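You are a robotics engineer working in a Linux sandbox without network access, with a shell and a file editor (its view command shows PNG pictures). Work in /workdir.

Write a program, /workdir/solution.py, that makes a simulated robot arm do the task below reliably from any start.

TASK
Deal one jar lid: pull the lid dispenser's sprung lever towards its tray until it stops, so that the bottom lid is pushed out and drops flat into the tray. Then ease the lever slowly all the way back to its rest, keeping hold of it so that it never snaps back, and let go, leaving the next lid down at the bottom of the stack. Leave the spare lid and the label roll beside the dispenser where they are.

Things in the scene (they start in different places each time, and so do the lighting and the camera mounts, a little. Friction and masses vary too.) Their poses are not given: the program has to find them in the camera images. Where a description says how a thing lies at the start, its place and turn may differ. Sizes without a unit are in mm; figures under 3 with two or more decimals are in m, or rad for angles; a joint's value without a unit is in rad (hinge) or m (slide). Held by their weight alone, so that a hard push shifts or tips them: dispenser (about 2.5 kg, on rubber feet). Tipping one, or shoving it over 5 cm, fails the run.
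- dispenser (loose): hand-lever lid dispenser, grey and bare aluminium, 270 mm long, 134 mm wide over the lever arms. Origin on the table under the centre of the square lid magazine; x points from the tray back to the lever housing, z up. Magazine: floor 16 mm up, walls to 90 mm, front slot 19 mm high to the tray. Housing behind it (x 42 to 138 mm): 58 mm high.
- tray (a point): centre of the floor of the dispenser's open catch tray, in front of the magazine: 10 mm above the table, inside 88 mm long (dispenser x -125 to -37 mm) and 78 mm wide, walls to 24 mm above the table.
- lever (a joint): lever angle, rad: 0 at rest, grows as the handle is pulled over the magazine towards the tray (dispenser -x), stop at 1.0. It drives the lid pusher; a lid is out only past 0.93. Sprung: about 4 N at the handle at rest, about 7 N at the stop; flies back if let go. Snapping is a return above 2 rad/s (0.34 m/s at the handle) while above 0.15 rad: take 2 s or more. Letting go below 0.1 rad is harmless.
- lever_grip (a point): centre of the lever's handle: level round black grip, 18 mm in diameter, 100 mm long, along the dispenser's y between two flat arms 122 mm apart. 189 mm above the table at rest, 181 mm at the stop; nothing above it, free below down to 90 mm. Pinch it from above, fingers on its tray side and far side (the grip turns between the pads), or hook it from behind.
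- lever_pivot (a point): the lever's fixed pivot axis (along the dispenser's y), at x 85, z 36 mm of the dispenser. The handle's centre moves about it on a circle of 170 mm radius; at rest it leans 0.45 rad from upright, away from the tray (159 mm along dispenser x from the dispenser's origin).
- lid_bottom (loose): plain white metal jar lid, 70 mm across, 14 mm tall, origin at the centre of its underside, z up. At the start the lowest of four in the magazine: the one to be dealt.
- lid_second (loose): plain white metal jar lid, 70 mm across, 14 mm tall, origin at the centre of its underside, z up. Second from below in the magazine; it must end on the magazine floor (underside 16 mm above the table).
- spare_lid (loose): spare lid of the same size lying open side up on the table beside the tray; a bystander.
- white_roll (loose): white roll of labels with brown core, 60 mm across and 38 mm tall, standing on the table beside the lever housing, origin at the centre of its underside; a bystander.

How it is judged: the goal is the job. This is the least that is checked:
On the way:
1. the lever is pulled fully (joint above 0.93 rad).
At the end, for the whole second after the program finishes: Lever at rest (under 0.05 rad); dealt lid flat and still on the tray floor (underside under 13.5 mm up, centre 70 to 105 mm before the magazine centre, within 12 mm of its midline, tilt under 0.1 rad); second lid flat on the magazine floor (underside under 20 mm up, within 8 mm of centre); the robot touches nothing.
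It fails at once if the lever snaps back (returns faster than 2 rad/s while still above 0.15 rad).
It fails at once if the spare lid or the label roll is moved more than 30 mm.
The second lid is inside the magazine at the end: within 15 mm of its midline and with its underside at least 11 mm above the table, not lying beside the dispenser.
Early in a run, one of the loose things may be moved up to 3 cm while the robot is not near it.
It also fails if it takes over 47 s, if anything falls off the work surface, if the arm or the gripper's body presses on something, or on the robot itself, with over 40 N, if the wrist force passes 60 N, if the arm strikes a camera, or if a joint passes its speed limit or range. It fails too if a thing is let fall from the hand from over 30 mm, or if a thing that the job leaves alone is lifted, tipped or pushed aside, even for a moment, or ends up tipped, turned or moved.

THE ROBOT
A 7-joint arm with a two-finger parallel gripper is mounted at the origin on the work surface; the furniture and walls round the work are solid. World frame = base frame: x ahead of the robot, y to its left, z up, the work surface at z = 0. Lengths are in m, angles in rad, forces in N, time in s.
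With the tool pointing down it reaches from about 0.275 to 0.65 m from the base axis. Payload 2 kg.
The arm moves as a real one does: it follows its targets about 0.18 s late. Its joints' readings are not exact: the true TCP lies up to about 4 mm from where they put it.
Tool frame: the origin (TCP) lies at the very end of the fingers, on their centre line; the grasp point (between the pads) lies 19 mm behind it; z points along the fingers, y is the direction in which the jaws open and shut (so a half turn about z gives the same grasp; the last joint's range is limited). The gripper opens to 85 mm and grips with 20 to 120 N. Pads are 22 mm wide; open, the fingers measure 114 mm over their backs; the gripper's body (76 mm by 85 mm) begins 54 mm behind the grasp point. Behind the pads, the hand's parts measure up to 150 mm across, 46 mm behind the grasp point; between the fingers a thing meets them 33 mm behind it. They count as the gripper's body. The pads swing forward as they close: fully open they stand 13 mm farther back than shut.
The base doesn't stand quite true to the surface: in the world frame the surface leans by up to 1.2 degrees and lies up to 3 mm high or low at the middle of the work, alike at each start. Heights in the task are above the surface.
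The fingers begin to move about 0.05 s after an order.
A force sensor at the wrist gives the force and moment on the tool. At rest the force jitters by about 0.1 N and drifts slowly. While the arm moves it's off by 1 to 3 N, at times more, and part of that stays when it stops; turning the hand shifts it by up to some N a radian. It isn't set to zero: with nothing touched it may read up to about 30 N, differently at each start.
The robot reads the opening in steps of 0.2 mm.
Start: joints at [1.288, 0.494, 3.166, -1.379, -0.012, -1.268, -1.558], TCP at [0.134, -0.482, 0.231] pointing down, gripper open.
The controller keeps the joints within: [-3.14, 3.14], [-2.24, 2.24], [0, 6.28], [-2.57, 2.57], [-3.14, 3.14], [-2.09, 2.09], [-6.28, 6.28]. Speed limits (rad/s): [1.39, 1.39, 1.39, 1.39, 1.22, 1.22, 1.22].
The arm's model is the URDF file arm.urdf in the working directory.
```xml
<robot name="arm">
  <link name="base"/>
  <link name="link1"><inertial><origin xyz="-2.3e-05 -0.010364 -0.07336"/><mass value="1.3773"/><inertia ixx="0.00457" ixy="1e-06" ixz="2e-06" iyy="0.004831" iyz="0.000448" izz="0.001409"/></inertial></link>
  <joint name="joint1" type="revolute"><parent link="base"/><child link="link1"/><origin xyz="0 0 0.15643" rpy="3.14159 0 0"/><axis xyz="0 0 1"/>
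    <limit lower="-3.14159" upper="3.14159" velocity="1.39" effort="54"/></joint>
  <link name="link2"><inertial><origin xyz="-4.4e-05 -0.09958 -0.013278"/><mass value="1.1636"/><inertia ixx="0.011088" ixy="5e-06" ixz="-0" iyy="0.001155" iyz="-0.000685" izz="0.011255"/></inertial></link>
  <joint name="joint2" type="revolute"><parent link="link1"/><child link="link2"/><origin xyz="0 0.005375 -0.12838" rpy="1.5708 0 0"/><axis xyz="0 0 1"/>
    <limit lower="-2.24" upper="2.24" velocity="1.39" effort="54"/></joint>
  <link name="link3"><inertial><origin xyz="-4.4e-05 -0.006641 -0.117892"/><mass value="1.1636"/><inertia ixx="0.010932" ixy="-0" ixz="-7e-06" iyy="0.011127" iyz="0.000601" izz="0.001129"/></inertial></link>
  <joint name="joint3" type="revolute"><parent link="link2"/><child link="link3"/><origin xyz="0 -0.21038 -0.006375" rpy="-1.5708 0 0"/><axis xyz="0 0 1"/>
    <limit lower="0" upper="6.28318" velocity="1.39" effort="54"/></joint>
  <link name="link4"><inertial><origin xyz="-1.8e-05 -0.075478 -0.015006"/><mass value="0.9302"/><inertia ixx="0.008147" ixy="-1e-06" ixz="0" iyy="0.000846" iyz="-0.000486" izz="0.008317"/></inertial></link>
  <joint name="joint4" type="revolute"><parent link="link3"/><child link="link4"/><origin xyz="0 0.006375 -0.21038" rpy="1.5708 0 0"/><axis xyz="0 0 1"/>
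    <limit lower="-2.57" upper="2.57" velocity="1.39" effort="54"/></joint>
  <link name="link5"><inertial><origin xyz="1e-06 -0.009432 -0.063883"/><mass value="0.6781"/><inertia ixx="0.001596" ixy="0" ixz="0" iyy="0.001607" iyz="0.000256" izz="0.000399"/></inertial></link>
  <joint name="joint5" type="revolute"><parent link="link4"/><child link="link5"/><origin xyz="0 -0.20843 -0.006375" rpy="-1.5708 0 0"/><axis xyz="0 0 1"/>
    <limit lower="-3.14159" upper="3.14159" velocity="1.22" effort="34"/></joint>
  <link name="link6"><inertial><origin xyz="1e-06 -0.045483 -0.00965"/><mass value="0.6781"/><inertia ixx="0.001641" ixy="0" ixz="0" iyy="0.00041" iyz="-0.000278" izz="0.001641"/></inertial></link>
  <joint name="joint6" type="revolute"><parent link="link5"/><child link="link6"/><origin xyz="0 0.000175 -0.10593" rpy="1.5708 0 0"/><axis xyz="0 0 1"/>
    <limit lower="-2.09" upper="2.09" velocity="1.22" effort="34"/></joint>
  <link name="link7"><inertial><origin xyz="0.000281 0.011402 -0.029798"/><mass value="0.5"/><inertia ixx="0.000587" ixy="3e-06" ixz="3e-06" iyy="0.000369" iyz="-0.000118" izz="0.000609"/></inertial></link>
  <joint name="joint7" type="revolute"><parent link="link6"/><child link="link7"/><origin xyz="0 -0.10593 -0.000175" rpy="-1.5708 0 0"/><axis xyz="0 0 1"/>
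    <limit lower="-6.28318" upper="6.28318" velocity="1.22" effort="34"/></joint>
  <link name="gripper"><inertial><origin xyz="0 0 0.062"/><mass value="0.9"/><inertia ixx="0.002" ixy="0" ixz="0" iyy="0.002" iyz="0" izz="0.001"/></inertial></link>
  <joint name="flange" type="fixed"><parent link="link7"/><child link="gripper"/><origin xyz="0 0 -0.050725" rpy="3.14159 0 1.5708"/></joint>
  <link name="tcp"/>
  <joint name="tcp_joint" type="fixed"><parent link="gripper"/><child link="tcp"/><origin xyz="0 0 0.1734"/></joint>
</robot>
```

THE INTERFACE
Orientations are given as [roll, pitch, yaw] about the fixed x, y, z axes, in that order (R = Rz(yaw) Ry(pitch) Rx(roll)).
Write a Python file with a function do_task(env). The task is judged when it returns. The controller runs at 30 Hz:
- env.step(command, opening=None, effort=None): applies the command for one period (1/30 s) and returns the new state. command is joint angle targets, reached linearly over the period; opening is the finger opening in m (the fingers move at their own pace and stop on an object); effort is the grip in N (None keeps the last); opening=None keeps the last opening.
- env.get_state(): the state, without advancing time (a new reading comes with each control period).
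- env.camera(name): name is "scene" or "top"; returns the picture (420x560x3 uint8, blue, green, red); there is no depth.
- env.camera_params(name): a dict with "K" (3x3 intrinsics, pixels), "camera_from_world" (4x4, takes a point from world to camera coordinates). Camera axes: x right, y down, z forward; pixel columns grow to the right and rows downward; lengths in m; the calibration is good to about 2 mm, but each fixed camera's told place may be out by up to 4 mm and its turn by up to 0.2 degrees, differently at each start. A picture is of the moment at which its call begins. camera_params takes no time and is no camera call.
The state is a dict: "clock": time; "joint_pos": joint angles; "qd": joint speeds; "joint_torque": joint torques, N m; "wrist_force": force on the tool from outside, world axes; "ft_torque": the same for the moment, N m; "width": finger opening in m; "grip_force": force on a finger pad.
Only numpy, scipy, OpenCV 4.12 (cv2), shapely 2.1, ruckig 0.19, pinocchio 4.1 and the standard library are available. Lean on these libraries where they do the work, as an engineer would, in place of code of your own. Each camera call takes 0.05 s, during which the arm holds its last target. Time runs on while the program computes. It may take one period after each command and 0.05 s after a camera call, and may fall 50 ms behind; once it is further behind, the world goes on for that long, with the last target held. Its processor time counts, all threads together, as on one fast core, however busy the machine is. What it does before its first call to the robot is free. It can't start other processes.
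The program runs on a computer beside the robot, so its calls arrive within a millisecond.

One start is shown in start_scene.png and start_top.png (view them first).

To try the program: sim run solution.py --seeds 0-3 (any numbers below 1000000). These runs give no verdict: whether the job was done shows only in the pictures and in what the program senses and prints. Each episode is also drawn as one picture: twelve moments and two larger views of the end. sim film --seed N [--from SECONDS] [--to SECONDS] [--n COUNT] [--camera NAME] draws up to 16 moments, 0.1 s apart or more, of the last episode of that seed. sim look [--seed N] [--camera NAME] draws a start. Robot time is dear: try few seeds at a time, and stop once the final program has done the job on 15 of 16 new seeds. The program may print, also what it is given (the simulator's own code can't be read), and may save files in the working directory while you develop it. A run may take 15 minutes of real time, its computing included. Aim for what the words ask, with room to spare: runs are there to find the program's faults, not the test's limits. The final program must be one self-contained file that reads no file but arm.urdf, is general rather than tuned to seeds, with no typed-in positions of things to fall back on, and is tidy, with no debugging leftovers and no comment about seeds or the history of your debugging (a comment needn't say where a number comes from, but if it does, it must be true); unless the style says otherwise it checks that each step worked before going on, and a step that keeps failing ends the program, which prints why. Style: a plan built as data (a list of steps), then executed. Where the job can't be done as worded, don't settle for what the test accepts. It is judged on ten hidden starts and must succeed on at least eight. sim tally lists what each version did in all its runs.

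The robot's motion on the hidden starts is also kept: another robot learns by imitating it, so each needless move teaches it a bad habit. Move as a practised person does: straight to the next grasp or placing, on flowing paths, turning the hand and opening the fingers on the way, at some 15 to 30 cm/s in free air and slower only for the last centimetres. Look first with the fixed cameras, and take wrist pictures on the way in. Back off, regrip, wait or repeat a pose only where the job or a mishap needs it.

View /workdir/start_scene.png

View /workdir/start_top.png

```bash
cd /workdir; ls -la; sim --help; sim run --help; sim look --help; sim film --help; which python python3; python3 -V; nproc
```

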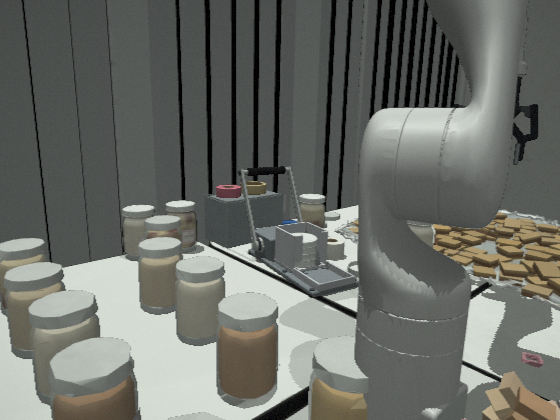

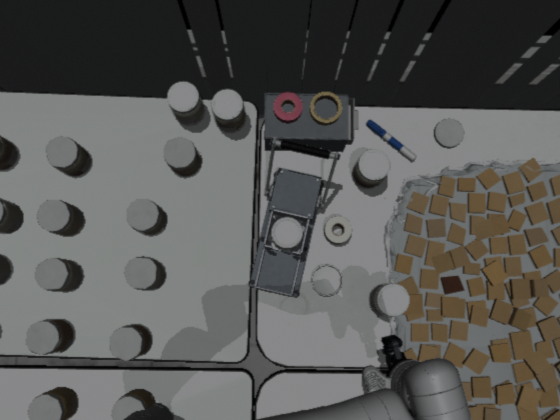

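```text
total 640
drwxr-xr-x  3 agent agent   4096 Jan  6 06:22 .
drwxr-xr-x 23 root  root    4096 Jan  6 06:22 ..
-rw-r--r--  1 agent agent   3555 Jan  1  1970 arm.urdf
drwxr-xr-x  2 agent agent   4096 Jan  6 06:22 pics
-rw-r--r--  1 agent agent 361211 Jan  1  1970 start_scene.png
-rw-r--r--  1 agent agent 270786 Jan  1  1970 start_top.png
usage: sim [-h] {run,look,film,tally} ...

positional arguments:
  {run,look,film,tally}

options:
  -h, --help            show this help message and exit
usage: sim run [-h] [--seeds SEEDS] [--film] program

positional arguments:
  program

options:
  -h, --help     show this help message and exit
  --seeds SEEDS
  --film
usage: sim look [-h] [--seed SEED] [--camera CAMERA]

options:
  -h, --help       show this help message and exit
  --seed SEED
  --camera CAMERA
usage: sim film [-h] [--seed SEED] [--from START] [--to STOP] [--n N]
                [--camera CAMERA]

options:
  -h, --help       show this help message and exit
  --seed SEED
  --from START
  --to STOP
  --n N
  --camera CAMERA
/bin/python
/bin/python3
Python 3.13.15
4
```

```bash
cd /workdir; for s in 0 1 2 3 4 5; do sim look --seed $s; done; ls -la pics; sim tally
```

```bash
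cd /workdir; python -c "
import cv2
for n in ['top','scene']:
    im=cv2.imread(f'start_{n}.png'); print(im.shape)
    c=im[110:320,210:400] if n=='top' else im[140:320,200:400]
    cv2.imwrite(f'/tmp/{n}_z.png',cv2.resize(c,None,fx=5,fy=5,interpolation=cv2.INTER_CUBIC))
"
```

```text
picture: /workdir/pics/look_1.png
picture: /workdir/pics/look_2.png
picture: /workdir/pics/look_3.png
picture: /workdir/pics/look_4.png
picture: /workdir/pics/look_5.png
picture: /workdir/pics/look_6.png
total 2100
drwxr-xr-x 2 agent agent   4096 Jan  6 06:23 .
drwxr-xr-x 3 agent agent   4096 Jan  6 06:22 ..
-rw-r--r-- 1 agent agent 352851 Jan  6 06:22 look_1.png
-rw-r--r-- 1 agent agent 348310 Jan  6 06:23 look_2.png
-rw-r--r-- 1 agent agent 358237 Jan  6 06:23 look_3.png
-rw-r--r-- 1 agent agent 355538 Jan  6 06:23 look_4.png
-rw-r--r-- 1 agent agent 360184 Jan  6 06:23 look_5.png
-rw-r--r-- 1 agent agent 355704 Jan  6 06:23 look_6.png
no runs yet
```

```text
(420, 560, 3)
(420, 560, 3)
```

View /tmp/top_z.png

View /tmp/scene_z.png

View /workdir/pics/look_1.png

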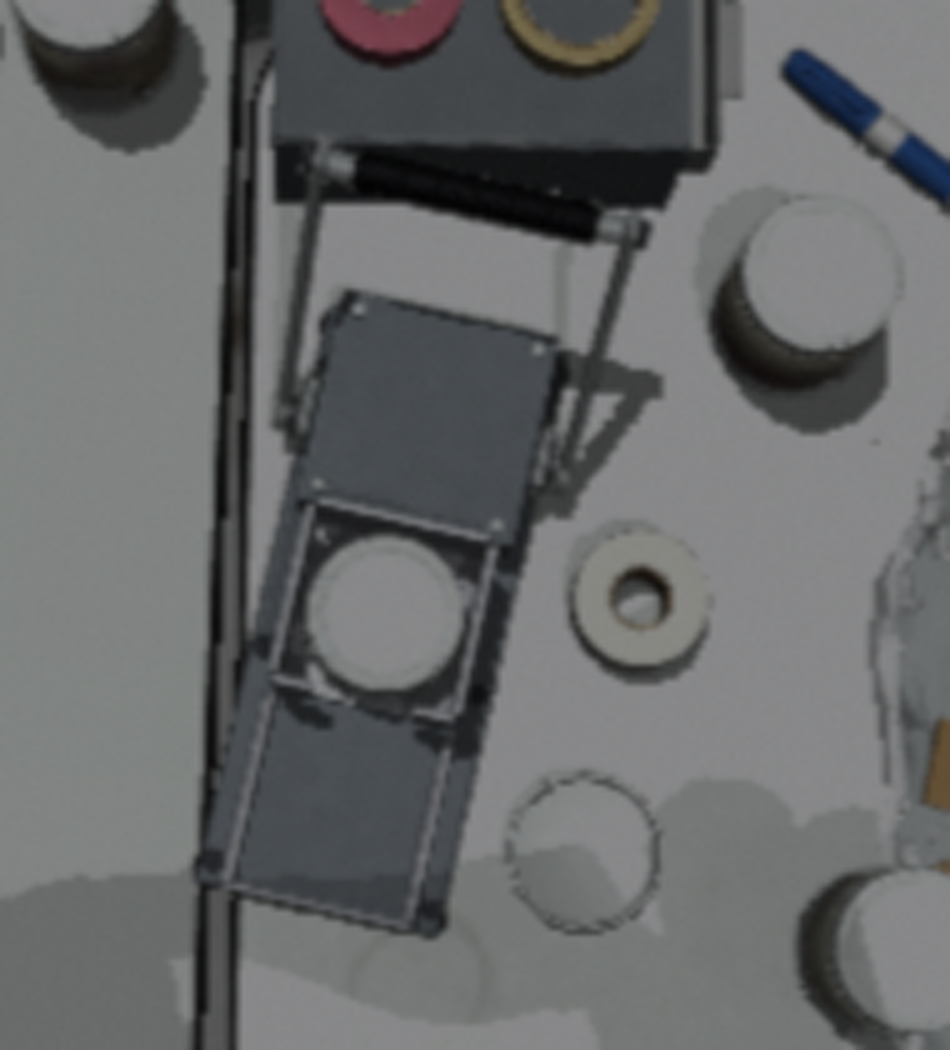

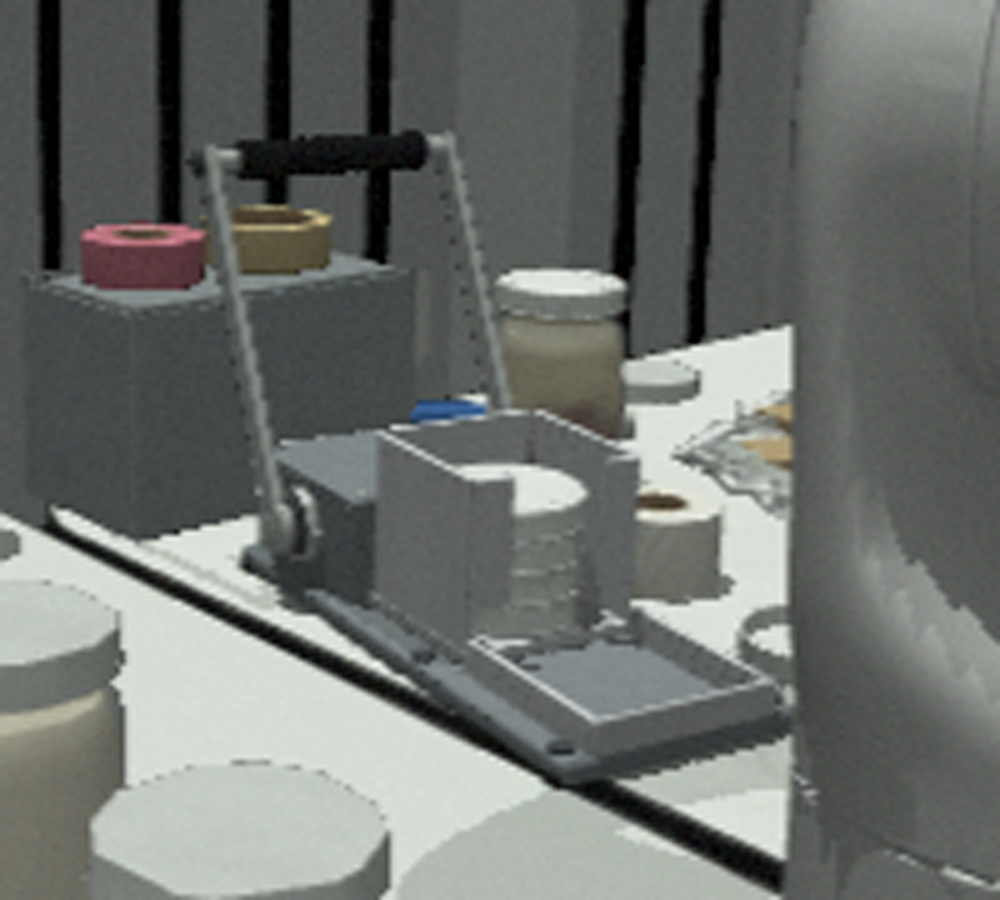

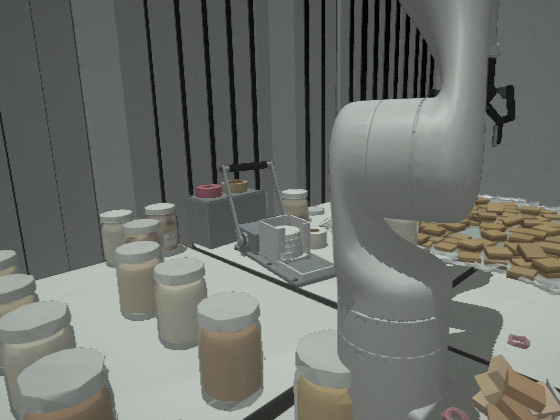

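```bash
cd /workdir; mkdir -p data; cat > probe.py <<'E'
import numpy as np, pickle, os, time
def do_task(env):
    d={'state':env.get_state()}
    for n in ('top','scene'):
        d[n]=env.camera(n); d[n+'_p']=env.camera_params(n)
    k=len(os.listdir('data'))
    pickle.dump(d,open(f'data/s{k:02d}_{os.getpid()}.pkl','wb'))
    np.set_printoptions(precision=4,suppress=True)
    print(k,d['state'])
    for n in ('top','scene'):
        T=np.linalg.inv(np.array(d[n+'_p']['camera_from_world'])); print(n,np.array(d[n+'_p']['K']).ravel(),T[:3,3],T[:3,2])
E
time sim run probe.py --seeds 0-11; ls data
```

```text
seed 0: ran (1.4 s)
  peaks (forces smoothed over 0.04 s; joint_speed as a share of its limit): {'wrist_N': 0.01, 'joint_speed': 0.0}
  printed:
    1 {'clock': 0.0, 'joint_pos': array([ 1.2877,  0.4945,  3.1659, -1.379 , -0.0121, -1.2683, -1.5581]), 'qd': array([-0.0008, -0.0004, -0.0009,  0.0003,  0.0005,  0.0008,  0.0002]), 'joint_torque': array([  0.1185, -17.9568,  -0.0574,   8.6014,   0.0086,   0.0772,
             0.0073]), 'wrist_force': array([  5.7531,  11.0078, -18.4349]), 'ft_torque': array([ 0.3717, -0.0203,  0.101 ]), 'grip_force': 0.0, 'width': 0.085461}
    top [641.6517   0.     289.1187   0.     641.6517 218.3167   0.       0.
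       1.    ] [ 0.262  -0.274   1.4319] [ 0.1521  0.0091 -0.9883]
    scene [410.4332   0.     278.8121   0.     410.4332 203.5656   0.       0.
       1.    ] [-0.1663  0.2852  0.3311] [ 0.698  -0.6759 -0.2365]
seed 1: ran (1.4 s)
  peaks (forces smoothed over 0.04 s; joint_speed as a share of its limit): {'wrist_N': 0.01, 'joint_speed': 0.0}
  printed:
    2 {'clock': 0.0, 'joint_pos': array([ 1.2877,  0.4945,  3.1659, -1.379 , -0.0121, -1.2683, -1.5581]), 'qd': array([-0.0006, -0.0001,  0.0008,  0.0011,  0.0006,  0.0002,  0.0004]), 'joint_torque': array([  0.1196, -17.9485,  -0.0534,   8.6112,   0.016 ,   0.0803,
             0.0071]), 'wrist_force': array([  1.6255, -10.5294,  -4.7546]), 'ft_torque': array([ 0.0302, -0.0216,  0.0334]), 'grip_force': 0.0, 'width': 0.085461}
    top [641.6517   0.     289.1187   0.     641.6517 218.3167   0.       0.
       1.    ] [ 0.2642 -0.2855  1.4289] [ 0.1276  0.0029 -0.9918]
    scene [410.4332   0.     278.8121   0.     410.4332 203.5656   0.       0.
       1.    ] [-0.151   0.3029  0.336 ] [ 0.7176 -0.6521 -0.2444]
seed 2: ran (1.4 s)
  peaks (forces smoothed over 0.04 s; joint_speed as a share of its limit): {'wrist_N': 0.01, 'joint_speed': 0.0}
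  printed:
    3 {'clock': 0.0, 'joint_pos': array([ 1.2877,  0.4945,  3.1659, -1.379 , -0.0121, -1.2683, -1.5581]), 'qd': array([ 0.0007,  0.0003,  0.0003, -0.0003,  0.0005, -0.0003,  0.0001]), 'joint_torque': array([  0.1183, -17.9561,  -0.0657,   8.6013,   0.0109,   0.0777,
            -0.0017]), 'wrist_force': array([ -0.4306,  -3.9833, -15.8297]), 'ft_torque': array([ 0.076 , -0.2355,  0.0552]), 'grip_force': 0.0, 'width': 0.085461}
    top [641.6517   0.     289.1187   0.     641.6517 218.3167   0.       0.
       1.    ] [ 0.2486 -0.2923  1.4554] [ 0.1471  0.0131 -0.989 ]
    scene [410.4332   0.     278.8121   0.     410.4332 203.5656   0.       0.
       1.    ] [-0.1703  0.2832  0.3417] [ 0.7057 -0.6629 -0.25  ]
seed 3: ran (1.4 s)
  peaks (forces smoothed over 0.04 s; joint_speed as a share of its limit): {'wrist_N': 0.01, 'joint_speed': 0.0}
  printed:
    0 {'clock': 0.0, 'joint_pos': array([ 1.2877,  0.4945,  3.1659, -1.379 , -0.0121, -1.2683, -1.5581]), 'qd': array([ 0.0002,  0.0004, -0.0004, -0.0001,  0.0001, -0.0011,  0.    ]), 'joint_torque': array([  0.1267, -17.9526,  -0.0614,   8.5938,   0.0107,   0.0825,
             0.0089]), 'wrist_force': array([5.2065, 0.0128, 0.5521]), 'ft_torque': array([-0.0078, -0.0718,  0.0354]), 'grip_force': 0.0, 'width': 0.085461}
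    top [641.6517   0.     289.1187   0.     641.6517 218.3167   0.       0.
       1.    ] [ 0.2641 -0.2928  1.4508] [ 0.1349  0.0146 -0.9907]
    scene [410.4332   0.     278.8121   0.     410.4332 203.5656   0.       0.
       1.    ] [-0.1615  0.2943  0.346 ] [ 0.7147 -0.6575 -0.2385]
seed 4: ran (1.4 s)
  peaks (forces smoothed over 0.04 s; joint_speed as a share of its limit): {'wrist_N': 0.01, 'joint_speed': 0.0}
  printed:
    4 {'clock': 0.0, 'joint_pos': array([ 1.2877,  0.4945,  3.1659, -1.379 , -0.0121, -1.2683, -1.5581]), 'qd': array([-0.0001, -0.0005, -0.0006,  0.0005,  0.0004, -0.0007,  0.    ]), 'joint_torque': array([  0.1213, -17.9628,  -0.0644,   8.6028,   0.0069,   0.0886,
            -0.0036]), 'wrist_force': array([-12.9961,  -1.1176,  -3.9135]), 'ft_torque': array([-0.0487,  0.3502,  0.1191]), 'grip_force': 0.0, 'width': 0.085461}
    top [641.6517   0.     289.1187   0.     641.6517 218.3167   0.       0.
       1.    ] [ 0.266  -0.2869  1.4263] [ 0.1539  0.0017 -0.9881]
    scene [410.4332   0.     278.8121   0.     410.4332 203.5656   0.       0.
       1.    ] [-0.1548  0.3057  0.3559] [ 0.6991 -0.6641 -0.2649]
seed 5: ran (1.4 s)
  peaks (forces smoothed over 0.04 s; joint_speed as a share of its limit): {'wrist_N': 0.01, 'joint_speed': 0.0}
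  printed:
    5 {'clock': 0.0, 'joint_pos': array([ 1.2877,  0.4945,  3.1659, -1.379 , -0.0121, -1.2683, -1.5581]), 'qd': array([-0.0003, -0.0008,  0.0001,  0.0003,  0.0005, -0.0016, -0.0005]), 'joint_torque': array([  0.1247, -17.9648,  -0.0569,   8.59  ,   0.0054,   0.0757,
             0.0106]), 'wrist_force': array([  2.4983, -12.9398,  -2.5376]), 'ft_torque': array([-0.8751, -0.0848, -0.4072]), 'grip_force': 0.0, 'width': 0.085461}
    top [641.6517   0.     289.1187   0.     641.6517 218.3167   0.       0.
       1.    ] [ 0.2397 -0.2867  1.4557] [ 0.1591  0.0068 -0.9872]
    scene [410.4332   0.     278.8121   0.     410.4332 203.5656   0.       0.
       1.    ] [-0.1603  0.3116  0.3336] [ 0.7244 -0.6574 -0.2074]
seed 6: ran (1.4 s)
  peaks (forces smoothed over 0.04 s; joint_speed as a share of its limit): {'wrist_N': 0.01, 'joint_speed': 0.0}
  printed:
    6 {'clock': 0.0, 'joint_pos': array([ 1.2877,  0.4945,  3.1659, -1.379 , -0.0121, -1.2683, -1.5581]), 'qd': array([ 0.0002, -0.0005, -0.0005,  0.0006,  0.0002, -0.0008,  0.0001]), 'joint_torque': array([  0.1283, -17.949 ,  -0.057 ,   8.6029,   0.0018,   0.082 ,
             0.0014]), 'wrist_force': array([-5.7255, 14.6644,  1.6283]), 'ft_torque': array([ 0.4606,  0.2247, -0.4022]), 'grip_force': 0.0, 'width': 0.085461}
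    top [641.6517   0.     289.1187   0.     641.6517 218.3167   0.       0.
       1.    ] [ 0.2484 -0.3059  1.455 ] [ 0.1439  0.0165 -0.9895]
    scene [410.4332   0.     278.8121   0.     410.4332 203.5656   0.       0.
       1.    ] [-0.1491  0.3111  0.3571] [ 0.7031 -0.6689 -0.2414]
seed 7: ran (1.4 s)
  peaks (forces smoothed over 0.04 s; joint_speed as a share of its limit): {'wrist_N': 0.01, 'joint_speed': 0.0}
  printed:
    7 {'clock': 0.0, 'joint_pos': array([ 1.2877,  0.4945,  3.1659, -1.379 , -0.0121, -1.2683, -1.5581]), 'qd': array([ 0.0002,  0.    ,  0.0005, -0.0002,  0.0004, -0.0002, -0.0003]), 'joint_torque': array([  0.1354, -17.9618,  -0.0707,   8.6105,   0.0063,   0.0683,
             0.0079]), 'wrist_force': array([  3.085 , -10.296 ,   1.1342]), 'ft_torque': array([-0.2522, -0.0785, -0.0783]), 'grip_force': 0.0, 'width': 0.085461}
    top [641.6517   0.     289.1187   0.     641.6517 218.3167   0.       0.
       1.    ] [ 0.2661 -0.2754  1.4252] [ 0.1332 -0.0165 -0.991 ]
    scene [410.4332   0.     278.8121   0.     410.4332 203.5656   0.       0.
       1.    ] [-0.1797  0.2902  0.3294] [ 0.7237 -0.6598 -0.2024]
seed 8: ran (1.4 s)
  peaks (forces smoothed over 0.04 s; joint_speed as a share of its limit): {'wrist_N': 0.01, 'joint_speed': 0.0}
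  printed:
    8 {'clock': 0.0, 'joint_pos': array([ 1.2877,  0.4945,  3.1659, -1.379 , -0.0121, -1.2683, -1.5581]), 'qd': array([ 0.0002, -0.    , -0.0002,  0.0005,  0.0003, -0.0012, -0.0008]), 'joint_torque': array([  0.1352, -17.9637,  -0.063 ,   8.5929,   0.0125,   0.0785,
             0.0001]), 'wrist_force': array([-0.2385,  0.4971,  9.3157]), 'ft_torque': array([ 0.1519, -0.047 , -0.0018]), 'grip_force': 0.0, 'width': 0.085461}
    top [641.6517   0.     289.1187   0.     641.6517 218.3167   0.       0.
       1.    ] [ 0.2386 -0.2792  1.4456] [ 0.1627 -0.0035 -0.9867]
    scene [410.4332   0.     278.8121   0.     410.4332 203.5656   0.       0.
       1.    ] [-0.1824  0.3032  0.3528] [ 0.7263 -0.6484 -0.2282]
seed 9: ran (1.4 s)
  peaks (forces smoothed over 0.04 s; joint_speed as a share of its limit): {'wrist_N': 0.01, 'joint_speed': 0.0}
  printed:
    9 {'clock': 0.0, 'joint_pos': array([ 1.2877,  0.4945,  3.1659, -1.379 , -0.0121, -1.2683, -1.5581]), 'qd': array([-0.0001, -0.0001, -0.    , -0.0001,  0.0001, -0.0004,  0.0002]), 'joint_torque': array([  0.1146, -17.9634,  -0.0506,   8.6033,   0.0049,   0.0723,
            -0.0045]), 'wrist_force': array([-5.7244, -3.8247, -8.1277]), 'ft_torque': array([-0.1109,  0.038 ,  0.0658]), 'grip_force': 0.0, 'width': 0.085461}
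    top [641.6517   0.     289.1187   0.     641.6517 218.3167   0.       0.
       1.    ] [ 0.236  -0.2926  1.4516] [ 0.162   0.0245 -0.9865]
    scene [410.4332   0.     278.8121   0.     410.4332 203.5656   0.       0.
       1.    ] [-0.1685  0.3163  0.333 ] [ 0.6848 -0.6986 -0.2071]
seed 10: ran (1.4 s)
  peaks (forces smoothed over 0.04 s; joint_speed as a share of its limit): {'wrist_N': 0.01, 'joint_speed': 0.0}
  printed:
    10 {'clock': 0.0, 'joint_pos': array([ 1.2877,  0.4945,  3.1659, -1.379 , -0.0121, -1.2683, -1.5581]), 'qd': array([ 0.0007, -0.0004,  0.    ,  0.0004,  0.0001, -0.0009, -0.0004]), 'joint_torque': array([  0.128 , -17.9465,  -0.06  ,   8.5934,   0.0147,   0.0811,
            -0.0045]), 'wrist_force': array([ 3.7226, 19.0934, 11.1267]), 'ft_torque': array([-0.2023,  0.4269, -0.6698]), 'grip_force': 0.0, 'width': 0.085461}
    top [641.6517   0.     289.1187   0.     641.6517 218.3167   0.       0.
       1.    ] [ 0.2521 -0.2893  1.4588] [ 0.1451 -0.0047 -0.9894]
    scene [410.4332   0.     278.8121   0.     410.4332 203.5656   0.       0.
       1.    ] [-0.1794  0.3045  0.3307] [ 0.7194 -0.6552 -0.2304]
seed 11: ran (1.4 s)
  peaks (forces smoothed over 0.04 s; joint_speed as a share of its limit): {'wrist_N': 0.01, 'joint_speed': 0.0}
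  printed:
    11 {'clock': 0.0, 'joint_pos': array([ 1.2877,  0.4945,  3.1659, -1.379 , -0.0121, -1.2683, -1.5581]), 'qd': array([-0.0007, -0.0008, -0.0003,  0.0001,  0.    , -0.0009, -0.0007]), 'joint_torque': array([  0.1344, -17.9531,  -0.0761,   8.6068,  -0.0003,   0.0679,
             0.0036]), 'wrist_force': array([-8.6105,  5.5159, -6.6037]), 'ft_torque': array([ 0.0411, -0.0065, -0.055 ]), 'grip_force': 0.0, 'width': 0.085461}
    top [641.6517   0.     289.1187   0.     641.6517 218.3167   0.       0.
       1.    ] [ 0.2418 -0.2878  1.4259] [ 0.1697  0.0117 -0.9854]
    scene [410.4332   0.     278.8121   0.     410.4332 203.5656   0.       0.
       1.    ] [-0.1787  0.3082  0.3538] [ 0.7151 -0.6519 -0.2522]
12 run
s00_1033.pkl
s01_1029.pkl
s02_1031.pkl
s03_1035.pkl
s04_1063.pkl
s05_1066.pkl
s06_1069.pkl
s07_1072.pkl
s08_1095.pkl
s09_1098.pkl
s10_1101.pkl
s11_1114.pkl

real	0m48.158s
user	0m0.080s
sys	0m0.026s
```

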